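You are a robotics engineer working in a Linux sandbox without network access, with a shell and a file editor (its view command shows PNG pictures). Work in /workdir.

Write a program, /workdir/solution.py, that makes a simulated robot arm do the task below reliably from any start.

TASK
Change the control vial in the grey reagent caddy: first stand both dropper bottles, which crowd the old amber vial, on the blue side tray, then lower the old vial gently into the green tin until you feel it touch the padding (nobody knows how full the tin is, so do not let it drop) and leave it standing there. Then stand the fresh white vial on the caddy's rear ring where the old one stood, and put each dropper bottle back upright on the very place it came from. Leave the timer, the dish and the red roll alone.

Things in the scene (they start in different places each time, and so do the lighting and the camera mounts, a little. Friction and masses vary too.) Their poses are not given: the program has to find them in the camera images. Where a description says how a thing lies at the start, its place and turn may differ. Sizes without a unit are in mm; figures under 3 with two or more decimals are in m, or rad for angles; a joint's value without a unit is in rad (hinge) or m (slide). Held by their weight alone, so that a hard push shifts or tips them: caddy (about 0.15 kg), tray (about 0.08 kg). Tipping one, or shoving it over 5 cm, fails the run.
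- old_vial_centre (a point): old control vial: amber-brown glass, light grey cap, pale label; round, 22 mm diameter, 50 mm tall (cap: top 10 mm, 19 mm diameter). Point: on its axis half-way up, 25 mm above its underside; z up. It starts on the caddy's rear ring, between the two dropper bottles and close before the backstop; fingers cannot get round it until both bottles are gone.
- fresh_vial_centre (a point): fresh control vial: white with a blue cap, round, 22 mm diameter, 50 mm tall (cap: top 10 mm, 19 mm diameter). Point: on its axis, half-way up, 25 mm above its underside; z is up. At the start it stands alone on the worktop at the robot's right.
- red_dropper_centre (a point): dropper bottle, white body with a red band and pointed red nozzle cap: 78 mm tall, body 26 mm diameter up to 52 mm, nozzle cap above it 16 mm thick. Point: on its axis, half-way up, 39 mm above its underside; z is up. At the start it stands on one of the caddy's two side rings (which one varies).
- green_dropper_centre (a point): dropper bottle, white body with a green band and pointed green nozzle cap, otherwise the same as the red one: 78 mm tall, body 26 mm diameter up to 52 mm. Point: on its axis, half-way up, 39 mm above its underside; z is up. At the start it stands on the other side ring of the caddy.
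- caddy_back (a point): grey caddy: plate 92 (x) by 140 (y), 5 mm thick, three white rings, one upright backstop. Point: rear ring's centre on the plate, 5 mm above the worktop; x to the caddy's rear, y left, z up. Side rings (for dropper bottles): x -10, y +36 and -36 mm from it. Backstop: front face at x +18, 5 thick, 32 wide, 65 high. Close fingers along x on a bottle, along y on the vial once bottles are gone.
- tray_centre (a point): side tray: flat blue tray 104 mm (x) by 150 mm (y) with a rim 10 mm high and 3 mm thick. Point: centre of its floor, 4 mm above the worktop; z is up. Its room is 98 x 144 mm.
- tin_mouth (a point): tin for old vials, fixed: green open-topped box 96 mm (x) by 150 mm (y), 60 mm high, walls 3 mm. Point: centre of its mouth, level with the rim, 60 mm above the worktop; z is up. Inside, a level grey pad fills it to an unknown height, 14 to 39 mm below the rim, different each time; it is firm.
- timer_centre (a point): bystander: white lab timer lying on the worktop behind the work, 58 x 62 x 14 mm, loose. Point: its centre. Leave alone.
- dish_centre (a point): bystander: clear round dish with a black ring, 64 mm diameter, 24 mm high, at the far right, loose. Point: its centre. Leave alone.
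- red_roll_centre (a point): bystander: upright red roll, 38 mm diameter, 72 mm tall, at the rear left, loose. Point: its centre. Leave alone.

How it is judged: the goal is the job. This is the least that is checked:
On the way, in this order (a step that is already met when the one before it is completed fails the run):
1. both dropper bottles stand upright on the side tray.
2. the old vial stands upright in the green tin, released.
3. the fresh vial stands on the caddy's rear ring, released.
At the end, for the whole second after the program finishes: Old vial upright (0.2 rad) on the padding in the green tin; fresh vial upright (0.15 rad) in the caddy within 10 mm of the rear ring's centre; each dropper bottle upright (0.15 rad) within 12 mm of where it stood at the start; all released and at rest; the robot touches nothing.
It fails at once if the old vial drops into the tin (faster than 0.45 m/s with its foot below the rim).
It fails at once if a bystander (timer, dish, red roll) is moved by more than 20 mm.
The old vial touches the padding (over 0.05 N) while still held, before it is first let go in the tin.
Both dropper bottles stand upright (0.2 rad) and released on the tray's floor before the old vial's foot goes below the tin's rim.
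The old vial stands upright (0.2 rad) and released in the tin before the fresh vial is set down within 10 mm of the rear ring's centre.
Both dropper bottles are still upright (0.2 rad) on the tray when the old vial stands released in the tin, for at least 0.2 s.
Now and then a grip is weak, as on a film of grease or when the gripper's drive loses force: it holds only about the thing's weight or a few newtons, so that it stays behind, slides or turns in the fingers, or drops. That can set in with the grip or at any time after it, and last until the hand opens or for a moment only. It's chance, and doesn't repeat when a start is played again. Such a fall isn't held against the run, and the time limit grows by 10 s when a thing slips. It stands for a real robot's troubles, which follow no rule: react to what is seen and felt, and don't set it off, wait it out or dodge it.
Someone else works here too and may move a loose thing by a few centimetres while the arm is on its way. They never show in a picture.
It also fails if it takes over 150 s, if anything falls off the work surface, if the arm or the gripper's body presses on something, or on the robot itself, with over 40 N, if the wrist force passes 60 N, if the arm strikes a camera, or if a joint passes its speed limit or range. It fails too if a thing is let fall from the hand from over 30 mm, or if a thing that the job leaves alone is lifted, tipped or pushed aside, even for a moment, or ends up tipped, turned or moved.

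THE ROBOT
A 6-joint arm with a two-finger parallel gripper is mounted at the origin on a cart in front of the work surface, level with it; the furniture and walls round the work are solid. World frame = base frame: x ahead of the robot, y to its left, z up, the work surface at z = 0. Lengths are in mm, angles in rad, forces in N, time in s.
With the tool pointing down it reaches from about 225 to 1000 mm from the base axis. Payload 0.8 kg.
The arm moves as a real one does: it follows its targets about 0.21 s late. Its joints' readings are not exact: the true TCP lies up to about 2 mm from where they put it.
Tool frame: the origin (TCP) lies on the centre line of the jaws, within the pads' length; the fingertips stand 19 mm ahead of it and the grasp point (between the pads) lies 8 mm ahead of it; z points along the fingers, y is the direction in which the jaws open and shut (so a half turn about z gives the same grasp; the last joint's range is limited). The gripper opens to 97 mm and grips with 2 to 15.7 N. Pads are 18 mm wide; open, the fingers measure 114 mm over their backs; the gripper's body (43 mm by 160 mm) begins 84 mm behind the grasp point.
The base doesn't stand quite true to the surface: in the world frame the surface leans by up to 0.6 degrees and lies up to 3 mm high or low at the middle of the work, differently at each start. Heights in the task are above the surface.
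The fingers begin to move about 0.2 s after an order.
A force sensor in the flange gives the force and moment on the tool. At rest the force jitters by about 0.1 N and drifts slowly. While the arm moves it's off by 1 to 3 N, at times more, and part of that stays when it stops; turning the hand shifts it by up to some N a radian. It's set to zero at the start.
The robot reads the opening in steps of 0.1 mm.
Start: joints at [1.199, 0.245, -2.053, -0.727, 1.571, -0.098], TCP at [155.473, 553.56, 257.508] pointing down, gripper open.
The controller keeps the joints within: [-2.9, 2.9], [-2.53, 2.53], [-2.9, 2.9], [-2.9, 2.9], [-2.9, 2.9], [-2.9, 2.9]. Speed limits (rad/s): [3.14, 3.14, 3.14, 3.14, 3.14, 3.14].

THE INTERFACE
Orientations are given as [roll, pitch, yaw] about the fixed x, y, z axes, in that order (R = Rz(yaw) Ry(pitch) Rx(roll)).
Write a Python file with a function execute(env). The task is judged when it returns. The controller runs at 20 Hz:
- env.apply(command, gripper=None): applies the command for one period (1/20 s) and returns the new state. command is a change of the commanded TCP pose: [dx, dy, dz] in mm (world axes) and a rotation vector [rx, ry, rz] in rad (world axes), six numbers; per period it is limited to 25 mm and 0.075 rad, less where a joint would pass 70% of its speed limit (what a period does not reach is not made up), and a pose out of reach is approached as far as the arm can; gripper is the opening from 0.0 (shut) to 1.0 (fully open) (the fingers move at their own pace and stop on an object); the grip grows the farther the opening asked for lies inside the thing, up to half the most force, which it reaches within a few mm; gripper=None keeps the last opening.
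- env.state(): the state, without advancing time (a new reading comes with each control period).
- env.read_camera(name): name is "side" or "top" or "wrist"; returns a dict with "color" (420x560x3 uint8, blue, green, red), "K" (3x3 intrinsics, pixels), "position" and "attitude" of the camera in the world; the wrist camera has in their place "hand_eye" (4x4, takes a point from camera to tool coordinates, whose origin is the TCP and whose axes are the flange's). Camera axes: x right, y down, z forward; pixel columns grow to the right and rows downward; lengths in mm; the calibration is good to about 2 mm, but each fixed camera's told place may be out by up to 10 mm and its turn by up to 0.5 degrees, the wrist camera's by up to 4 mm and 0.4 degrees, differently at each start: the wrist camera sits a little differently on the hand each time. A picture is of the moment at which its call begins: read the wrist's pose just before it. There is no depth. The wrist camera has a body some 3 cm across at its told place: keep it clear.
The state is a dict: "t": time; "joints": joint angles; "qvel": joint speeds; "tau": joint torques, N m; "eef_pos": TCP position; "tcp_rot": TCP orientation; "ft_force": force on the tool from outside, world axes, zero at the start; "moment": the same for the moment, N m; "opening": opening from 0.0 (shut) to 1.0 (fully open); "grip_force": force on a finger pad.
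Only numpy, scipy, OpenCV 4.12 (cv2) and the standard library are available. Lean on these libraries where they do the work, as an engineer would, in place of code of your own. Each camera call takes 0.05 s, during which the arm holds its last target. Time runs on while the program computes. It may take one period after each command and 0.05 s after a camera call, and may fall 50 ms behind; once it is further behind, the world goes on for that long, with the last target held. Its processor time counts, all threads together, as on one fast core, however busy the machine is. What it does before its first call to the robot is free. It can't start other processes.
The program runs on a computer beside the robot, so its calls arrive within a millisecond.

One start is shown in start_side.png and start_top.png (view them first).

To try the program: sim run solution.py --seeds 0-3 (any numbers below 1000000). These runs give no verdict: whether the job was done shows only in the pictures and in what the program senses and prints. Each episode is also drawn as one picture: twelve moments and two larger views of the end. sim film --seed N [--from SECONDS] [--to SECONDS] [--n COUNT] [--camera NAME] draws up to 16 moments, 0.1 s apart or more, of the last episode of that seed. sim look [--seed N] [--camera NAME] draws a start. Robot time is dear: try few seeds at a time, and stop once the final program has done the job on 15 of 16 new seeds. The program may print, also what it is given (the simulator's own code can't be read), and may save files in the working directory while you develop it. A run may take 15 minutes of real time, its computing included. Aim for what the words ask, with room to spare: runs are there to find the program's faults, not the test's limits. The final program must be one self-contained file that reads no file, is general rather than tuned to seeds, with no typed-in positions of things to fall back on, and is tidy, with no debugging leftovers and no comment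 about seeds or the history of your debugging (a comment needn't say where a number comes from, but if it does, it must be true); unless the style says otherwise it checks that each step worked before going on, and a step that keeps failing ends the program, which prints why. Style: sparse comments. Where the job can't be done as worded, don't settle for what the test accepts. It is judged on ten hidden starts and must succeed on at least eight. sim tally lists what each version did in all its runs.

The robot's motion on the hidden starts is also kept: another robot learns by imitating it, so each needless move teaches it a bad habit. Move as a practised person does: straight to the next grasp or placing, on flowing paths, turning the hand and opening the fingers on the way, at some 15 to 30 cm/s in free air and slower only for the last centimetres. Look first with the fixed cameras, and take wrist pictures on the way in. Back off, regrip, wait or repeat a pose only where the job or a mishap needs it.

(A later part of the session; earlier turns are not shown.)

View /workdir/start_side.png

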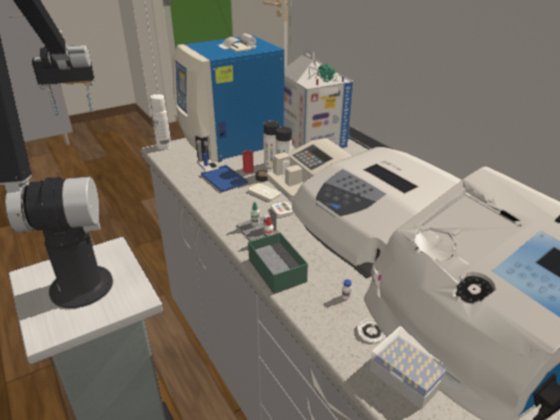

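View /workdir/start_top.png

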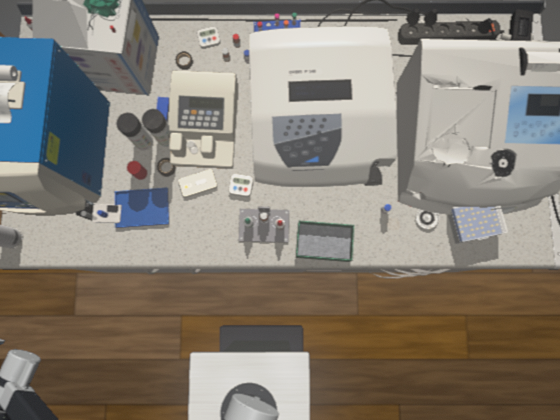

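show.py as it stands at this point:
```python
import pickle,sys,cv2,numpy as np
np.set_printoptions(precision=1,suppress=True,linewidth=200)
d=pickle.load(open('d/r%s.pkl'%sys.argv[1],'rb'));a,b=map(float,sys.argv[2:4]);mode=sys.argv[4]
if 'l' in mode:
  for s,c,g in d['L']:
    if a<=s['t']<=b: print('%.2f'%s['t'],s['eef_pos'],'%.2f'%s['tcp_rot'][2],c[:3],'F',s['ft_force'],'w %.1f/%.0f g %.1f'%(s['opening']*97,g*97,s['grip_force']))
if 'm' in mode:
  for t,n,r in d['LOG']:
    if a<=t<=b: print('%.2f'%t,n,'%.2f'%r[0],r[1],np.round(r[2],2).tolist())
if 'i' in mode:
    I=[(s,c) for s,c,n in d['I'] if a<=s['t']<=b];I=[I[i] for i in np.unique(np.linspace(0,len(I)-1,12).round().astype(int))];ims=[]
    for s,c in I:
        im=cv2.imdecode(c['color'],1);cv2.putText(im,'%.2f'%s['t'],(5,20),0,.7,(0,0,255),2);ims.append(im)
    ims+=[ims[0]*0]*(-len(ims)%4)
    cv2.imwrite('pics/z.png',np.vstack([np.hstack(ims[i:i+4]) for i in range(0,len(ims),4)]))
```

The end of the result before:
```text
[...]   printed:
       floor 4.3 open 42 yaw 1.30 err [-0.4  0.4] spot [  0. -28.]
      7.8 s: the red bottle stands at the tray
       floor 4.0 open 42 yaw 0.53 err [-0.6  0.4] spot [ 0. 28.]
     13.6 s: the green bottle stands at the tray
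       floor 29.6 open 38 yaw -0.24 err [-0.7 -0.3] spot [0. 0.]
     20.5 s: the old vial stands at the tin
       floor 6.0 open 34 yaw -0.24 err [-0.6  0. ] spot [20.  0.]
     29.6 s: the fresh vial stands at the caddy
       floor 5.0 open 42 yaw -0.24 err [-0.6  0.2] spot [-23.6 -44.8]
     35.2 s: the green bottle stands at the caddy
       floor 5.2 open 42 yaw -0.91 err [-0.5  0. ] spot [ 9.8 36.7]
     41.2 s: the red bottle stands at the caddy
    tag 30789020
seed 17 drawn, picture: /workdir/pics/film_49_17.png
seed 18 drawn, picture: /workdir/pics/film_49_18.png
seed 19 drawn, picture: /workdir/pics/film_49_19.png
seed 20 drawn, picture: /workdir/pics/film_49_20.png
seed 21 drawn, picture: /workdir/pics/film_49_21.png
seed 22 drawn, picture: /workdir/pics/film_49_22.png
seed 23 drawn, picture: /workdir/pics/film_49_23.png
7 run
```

```bash
cd /workdir; python3 show.py 30740935 0 23 m | grep -E "old" | head -30; python3 show.py 30740935 17 21.5 i; cp pics/z.png pics/z1.png;  python3 show.py 30706533 24.5 31.4 i;python3 show.py 30706533 24.5 31.4 m | grep fresh; python3 show.py 30706533 29.9 31.2 l
```

View /workdir/pics/z1.png

View /workdir/pics/z.png

```text
0.00 old vial 0.05 [462.  -24.5  50. ] [0.0, 0.0, 1.0]
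2.48 old vial 0.18 [449.4 -37.   52.6] [0.0, 0.0, 1.0]
2.73 old vial 0.25 [467.7 -82.1  52.7] [0.0, 0.0, 1.0]
2.98 old vial 0.22 [449.4 -35.7  53.6] [0.0, 0.0, 1.0]
3.23 old vial 0.19 [466.6 -82.1  53.7] [0.0, 0.0, 1.0]
3.48 old vial 0.20 [467.2 -82.1  53.7] [0.0, 0.0, 1.0]
11.13 old vial 0.23 [469.3 -82.1  53.4] [0.0, 0.0, 1.0]
11.38 old vial 0.23 [451.4 -36.5  53.4] [0.0, 0.0, 1.0]
11.63 old vial 0.23 [469.3 -82.1  53.4] [0.0, 0.0, 1.0]
18.28 old vial 0.23 [468.8 -82.1  53.3] [0.0, 0.0, 1.0]
18.53 old vial 0.22 [468.9 -82.1  53.3] [0.0, 0.0, 1.0]
18.78 old vial 0.22 [468.9 -82.1  53.3] [0.0, 0.0, 1.0]
19.03 old vial 0.21 [468.9 -82.1  53.3] [0.0, 0.0, 1.0]
20.43 old vial 0.57 [471.1 -98.8  35. ] [-0.0, -0.54, 0.84]
21.58 old vial 0.43 [466.8 -90.4  35. ] [0.0, 0.0, 1.0]
20.43 old vial 0.54 [ 471.3 -100.8   35. ] [-0.0, -0.54, 0.84]
21.58 old vial 0.32 [467.3 -93.7  35. ] [-0.0, -0.54, 0.84]
20.43 old vial 0.72 [469.7 -90.8  55. ] [0.0, 0.0, 1.0]
21.58 old vial 0.65 [470.2 -90.3  55. ] [0.0, 0.0, 1.0]
20.43 old vial 0.10 [468.5 -89.8  55. ] [0.88, 0.0, -0.48]
21.58 old vial 0.02 [471.8 -89.8  55. ] [0.88, 0.0, -0.48]
20.43 old vial 0.11 [471.8 -90.8  55. ] [1.0, 0.0, 0.0]
21.58 old vial 0.02 [471.8 -89.8  55. ] [1.0, 0.0, 0.0]
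20.43 old vial 0.17 [470.8 -89.8  55. ] [0.88, 0.0, 0.48]
21.58 old vial 0.04 [471.8 -89.8  55. ] [0.88, 0.0, 0.48]
20.43 old vial 0.32 [471.8 -89.8  55. ] [0.54, 0.0, 0.84]
21.58 old vial 0.15 [471.8 -89.8  55. ] [0.54, 0.0, 0.84]
20.43 old vial 0.10 [467.8 -89.8  55. ] [0.81, 0.34, -0.48]
21.58 old vial 0.00 [470.  -89.8  55. ] [0.81, 0.34, -0.48]
20.43 old vial 0.09 [471.8 -89.8  55. ] [0.92, 0.38, 0.0]
24.61 fresh vial 0.78 [ 443.3 -449.    48.5] [0.0, 0.0, 1.0]
24.86 fresh vial 0.78 [ 444.  -448.3   48.5] [0.0, 0.0, 1.0]
25.11 fresh vial 0.74 [ 444.3 -448.4   48.5] [0.0, 0.0, 1.0]
26.01 fresh vial 0.87 [ 0.7 -0.4  9.5] [0.0, 0.0, 1.0]
26.26 fresh vial 0.88 [ 0.7 -0.4  9.5] [0.0, 0.0, 1.0]
26.51 fresh vial 0.88 [ 0.6 -0.5  9.5] [0.0, 0.0, 1.0]
26.76 fresh vial 0.89 [ 0.3 -0.4  9.5] [0.0, 0.0, 1.0]
27.01 fresh vial 0.89 [ 0.3 -0.4  9.5] [0.0, 0.0, 1.0]
27.26 fresh vial 0.89 [ 0.3 -0.4  9.5] [0.0, 0.0, 1.0]
27.51 fresh vial 0.86 [ 0.3 -0.4  9.5] [0.0, 0.0, 1.0]
27.76 fresh vial 0.87 [ 0.3 -0.4  9.5] [0.0, 0.0, 1.0]
28.01 fresh vial 0.86 [ 0.3 -0.4  9.5] [0.0, 0.0, 1.0]
28.26 fresh vial 0.89 [ 0.3 -0.4  9.5] [0.0, 0.0, 1.0]
28.51 fresh vial 0.89 [ 0.3 -0.4  9.5] [0.0, 0.0, 1.0]
28.76 fresh vial 0.90 [ 0.3 -0.5  9.5] [0.0, 0.0, 1.0]
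29.01 fresh vial 0.89 [ 0.3 -0.5  9.5] [0.0, 0.0, 1.0]
29.26 fresh vial 0.87 [ 0.5 -0.5  9.5] [0.0, 0.0, 1.0]
29.51 fresh vial 0.87 [ 0.5 -0.5  9.5] [0.0, 0.0, 1.0]
29.76 fresh vial 0.87 [ 0.3 -0.4  9.5] [0.0, 0.0, 1.0]
30.01 fresh vial 0.88 [ 0.4 -0.4  9.5] [0.0, 0.0, 1.0]
30.86 fresh vial 0.85 [ 0.6 -0.6  9.5] [0.0, 0.0, 1.0]
29.91 [495.5 267.3 142.6] -0.24 [-0.1 -0.2 -9.4] F [ 1.3 -1.3 -1.7] w 21.8/0 g 7.8
29.96 [496.1 269.7 136.4] -0.24 [-0.1 -0.2 -9.5] F [ 1.2 -1.8 -0.5] w 21.8/0 g 7.8
30.01 [496.7 271.3 129. ] -0.24 [ -0.1  -0.1 -14.2] F [ 0.7 -1.6 -0.7] w 21.8/0 g 7.8
30.11 [499.1 273.6 112.6] -0.24 [ -0.   -0.2 -13.3] F [ 0.7 -2.8 -0.1] w 21.8/0 g 7.8
30.16 [500.1 274.3 104.5] -0.24 [-0.1 -0.3 -7.5] F [ 1.9 -1.1 -0.8] w 21.8/0 g 7.8
30.21 [500.8 274.7  96.3] -0.24 [-0.1 -0.3 -6.1] F [ 1.4 -1.8 -0.4] w 21.8/0 g 7.8
30.26 [500.8 274.7  87.8] -0.24 [-0.  -0.2 -4.5] F [ 1.5 -1.1 -1.3] w 21.8/0 g 7.8
30.31 [500.6 274.6  79.6] -0.25 [-0. -0. -3.] F [ 1.2 -0.4 -2.3] w 21.8/0 g 7.8
30.36 [500.2 274.4  72.4] -0.25 [ 0.   0.  -1.7] F [ 0.4 -0.9 -1.1] w 21.8/0 g 7.8
30.41 [499.9 274.3  66.3] -0.25 [ 0.   0.  -0.9] F [-0.3 -1.1 -1.5] w 21.8/0 g 7.8
30.46 [499.3 274.   61.3] -0.25 [ 0.   0.  -0.6] F [ 0.8 -0.9 -0.9] w 21.8/0 g 7.8
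30.51 [498.6 273.7  57.3] -0.25 [ 0.   0.  -0.5] F [ 0.9 -1.6 -0.8] w 21.8/0 g 7.8
30.56 [497.9 273.4  54.3] -0.24 [ 0.   0.  -0.5] F [ 0.5 -1.4 -1. ] w 21.8/0 g 7.8
30.61 [497.5 273.2  52.1] -0.24 [ 0.   0.  -0.6] F [ 0.8 -1.6 -0.7] w 21.8/0 g 7.8
30.66 [497.2 273.1  50.6] -0.24 [ 0.   0.  -0.6] F [ 0.6 -1.1 -0.6] w 21.8/0 g 7.8
30.71 [496.9 273.1  49.4] -0.24 [ 0.   0.  -0.6] F [ 1.2 -1.7 -0.9] w 21.8/0 g 7.8
30.76 [496.6 273.2  48.4] -0.24 [ 0.   0.  -0.6] F [ 1.  -1.8 -0.7] w 21.8/0 g 7.8
30.81 [496.8 273.4  47.9] -0.24 [ 0.   0.  -0.5] F [ 0.3 -2.4  6.4] w 21.8/0 g 7.9
30.86 [497.2 273.7  47.9] -0.24 [0.  0.  6.2] F [-0.1 -3.   9.8] w 21.8/38 g 7.9
30.96 [497.3 273.8  47.9] -0.24 [0. 0. 0.] F [-0.4 -3.   9.5] w 21.8/38 g 7.9
31.01 [497.2 273.8  47.8] -0.24 [0. 0. 0.] F [ 0.1 -3.2 10.4] w 21.8/38 g 7.9
31.06 [495.9 273.2  46.7] -0.24 [0.1 0.1 0.1] F [ 1.1 -1.2 -0.5] w 25.1/38 g 0.0
31.11 [495.3 273.   46.3] -0.24 [0.5 0.3 0.8] F [ 1.2 -0.9 -0.5] w 31.0/38 g 0.0
31.16 [495.  272.8  46.1] -0.24 [0.9 0.5 1.9] F [ 1.  -0.7 -0.8] w 35.6/38 g 0.0
```

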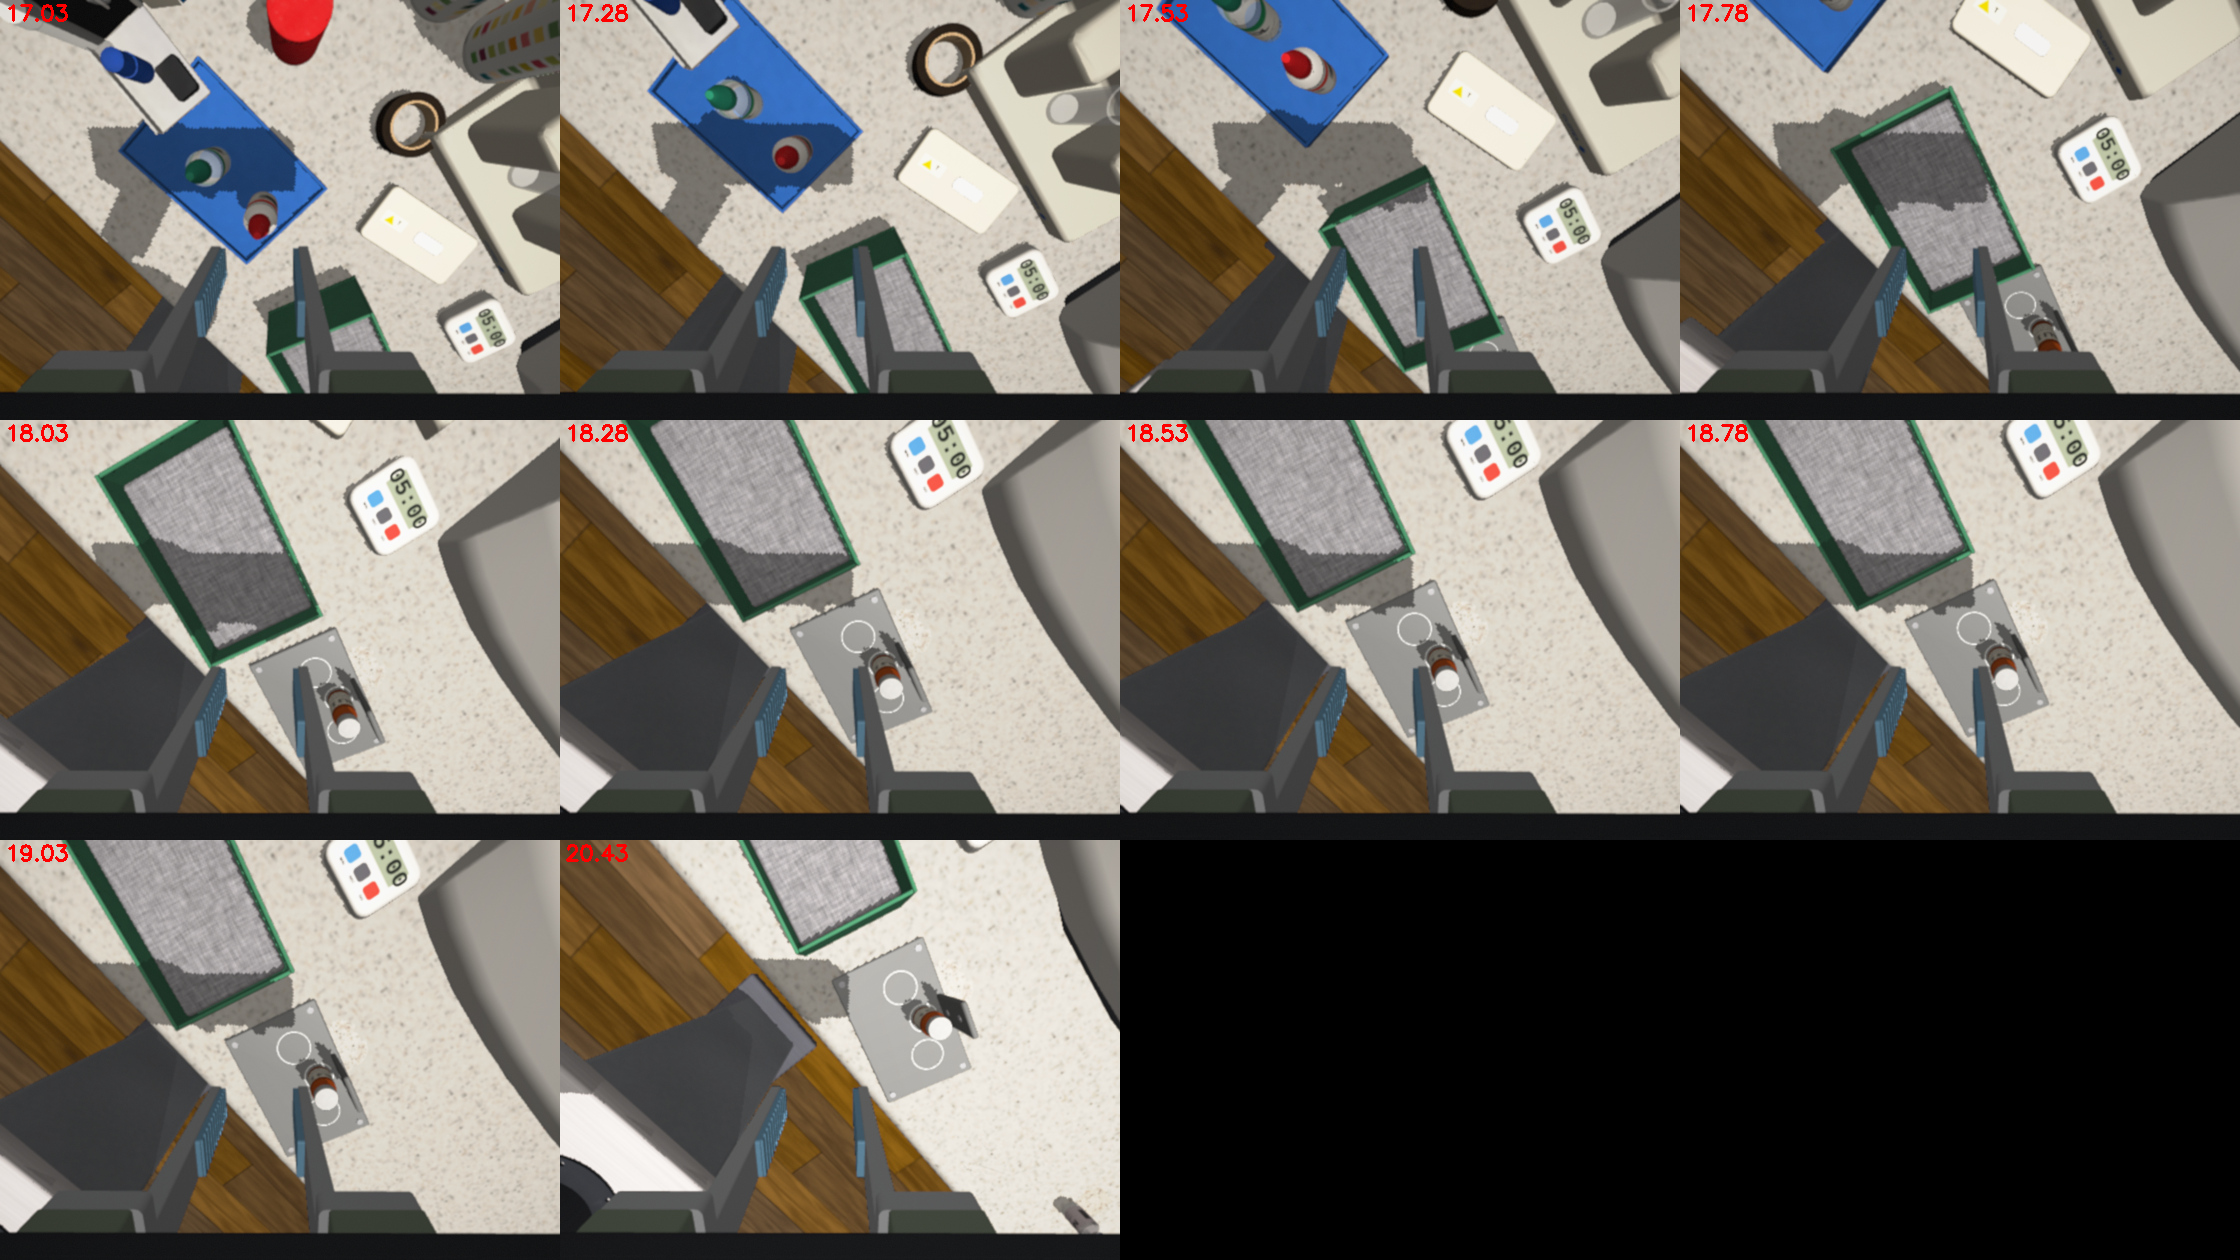

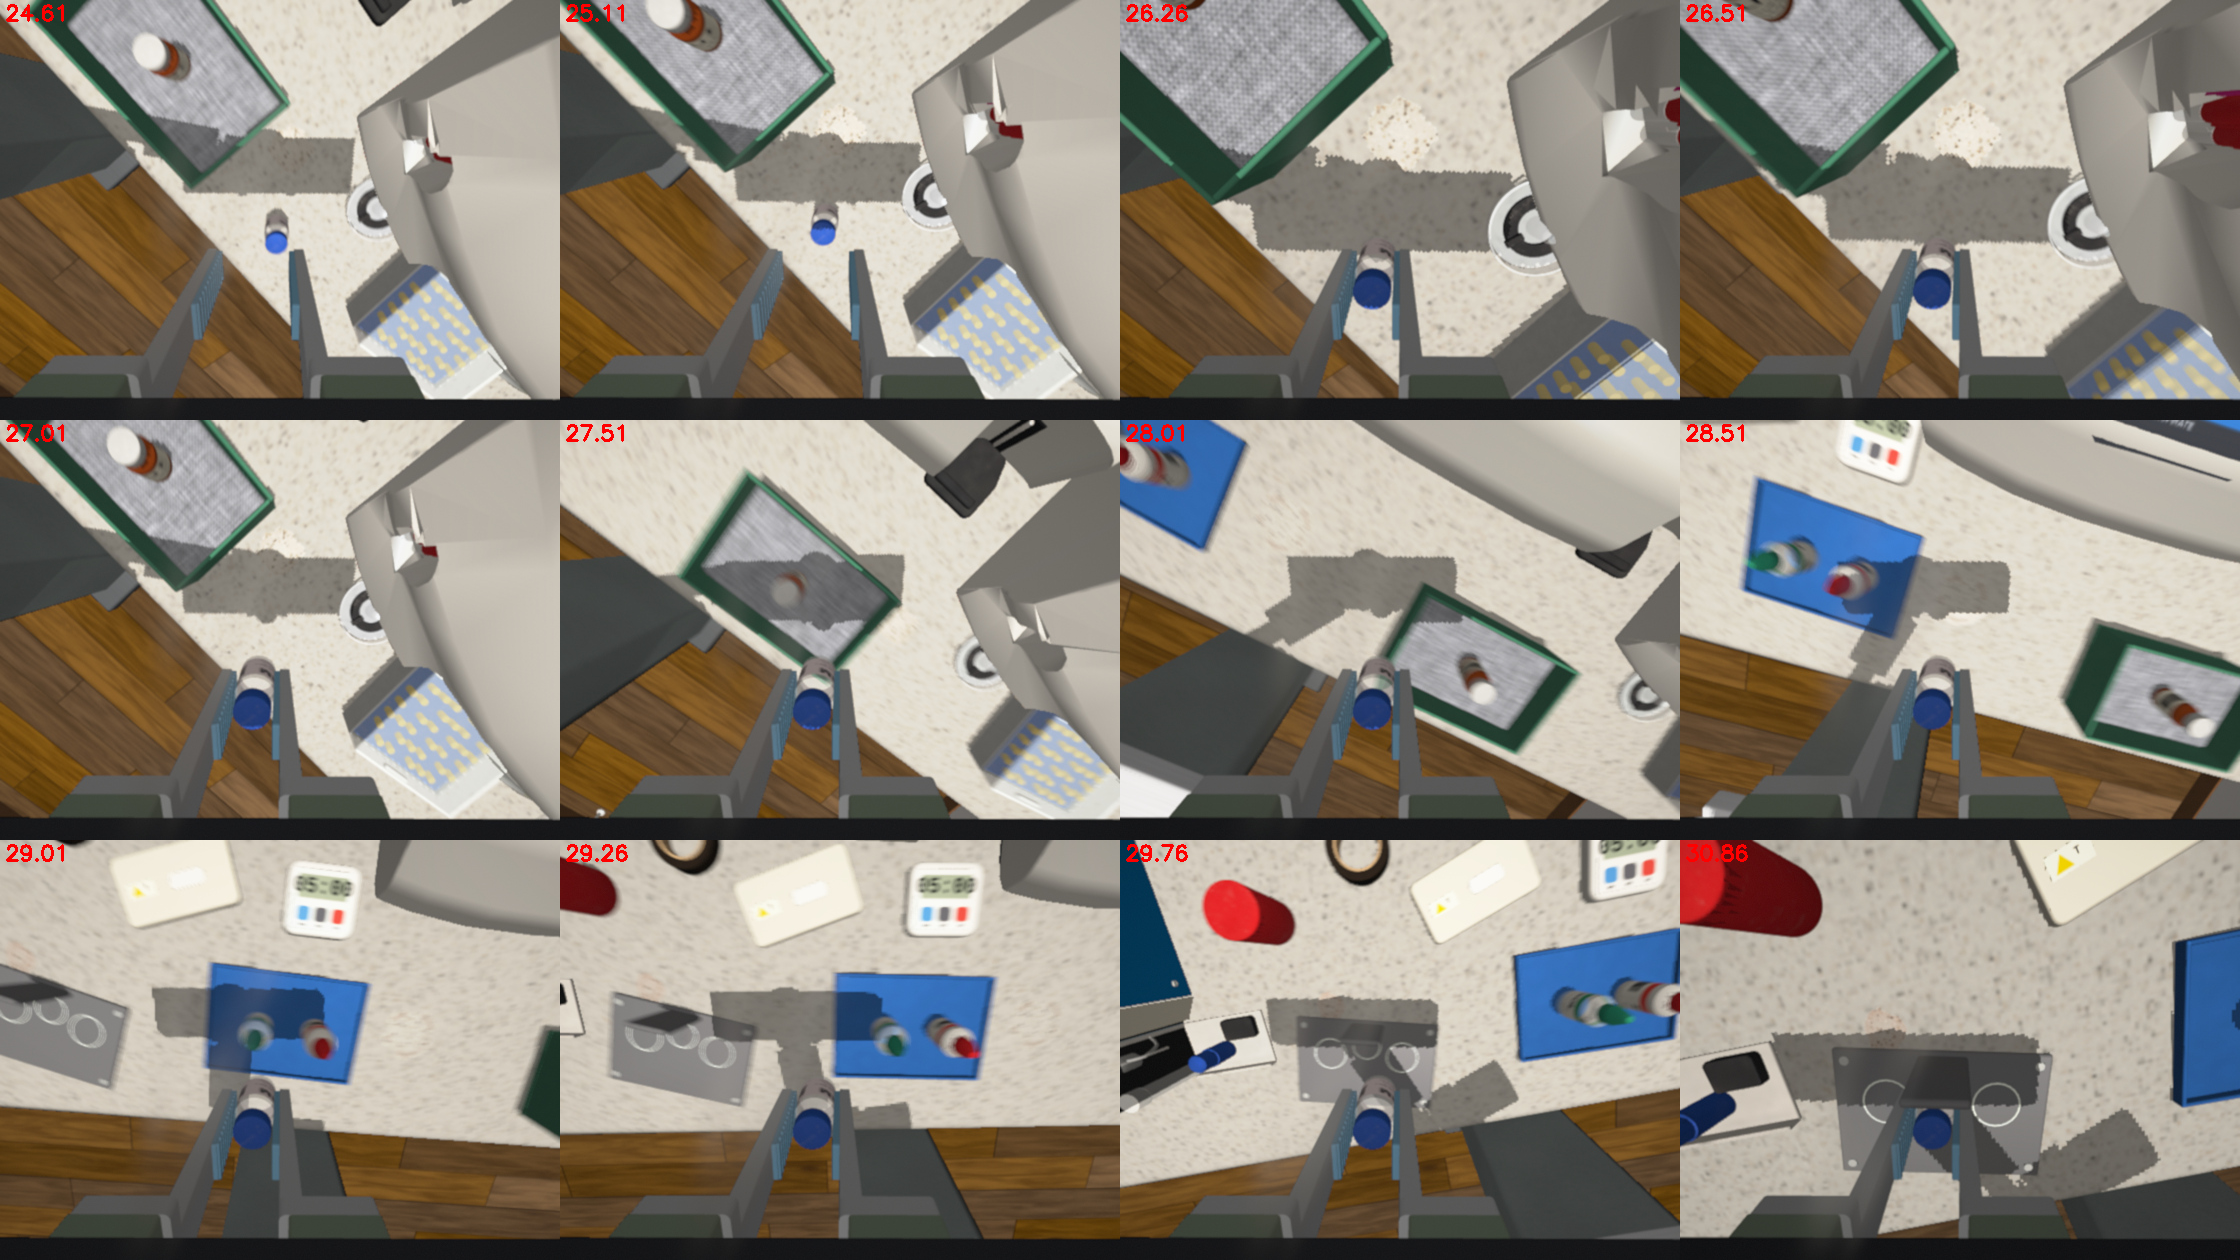

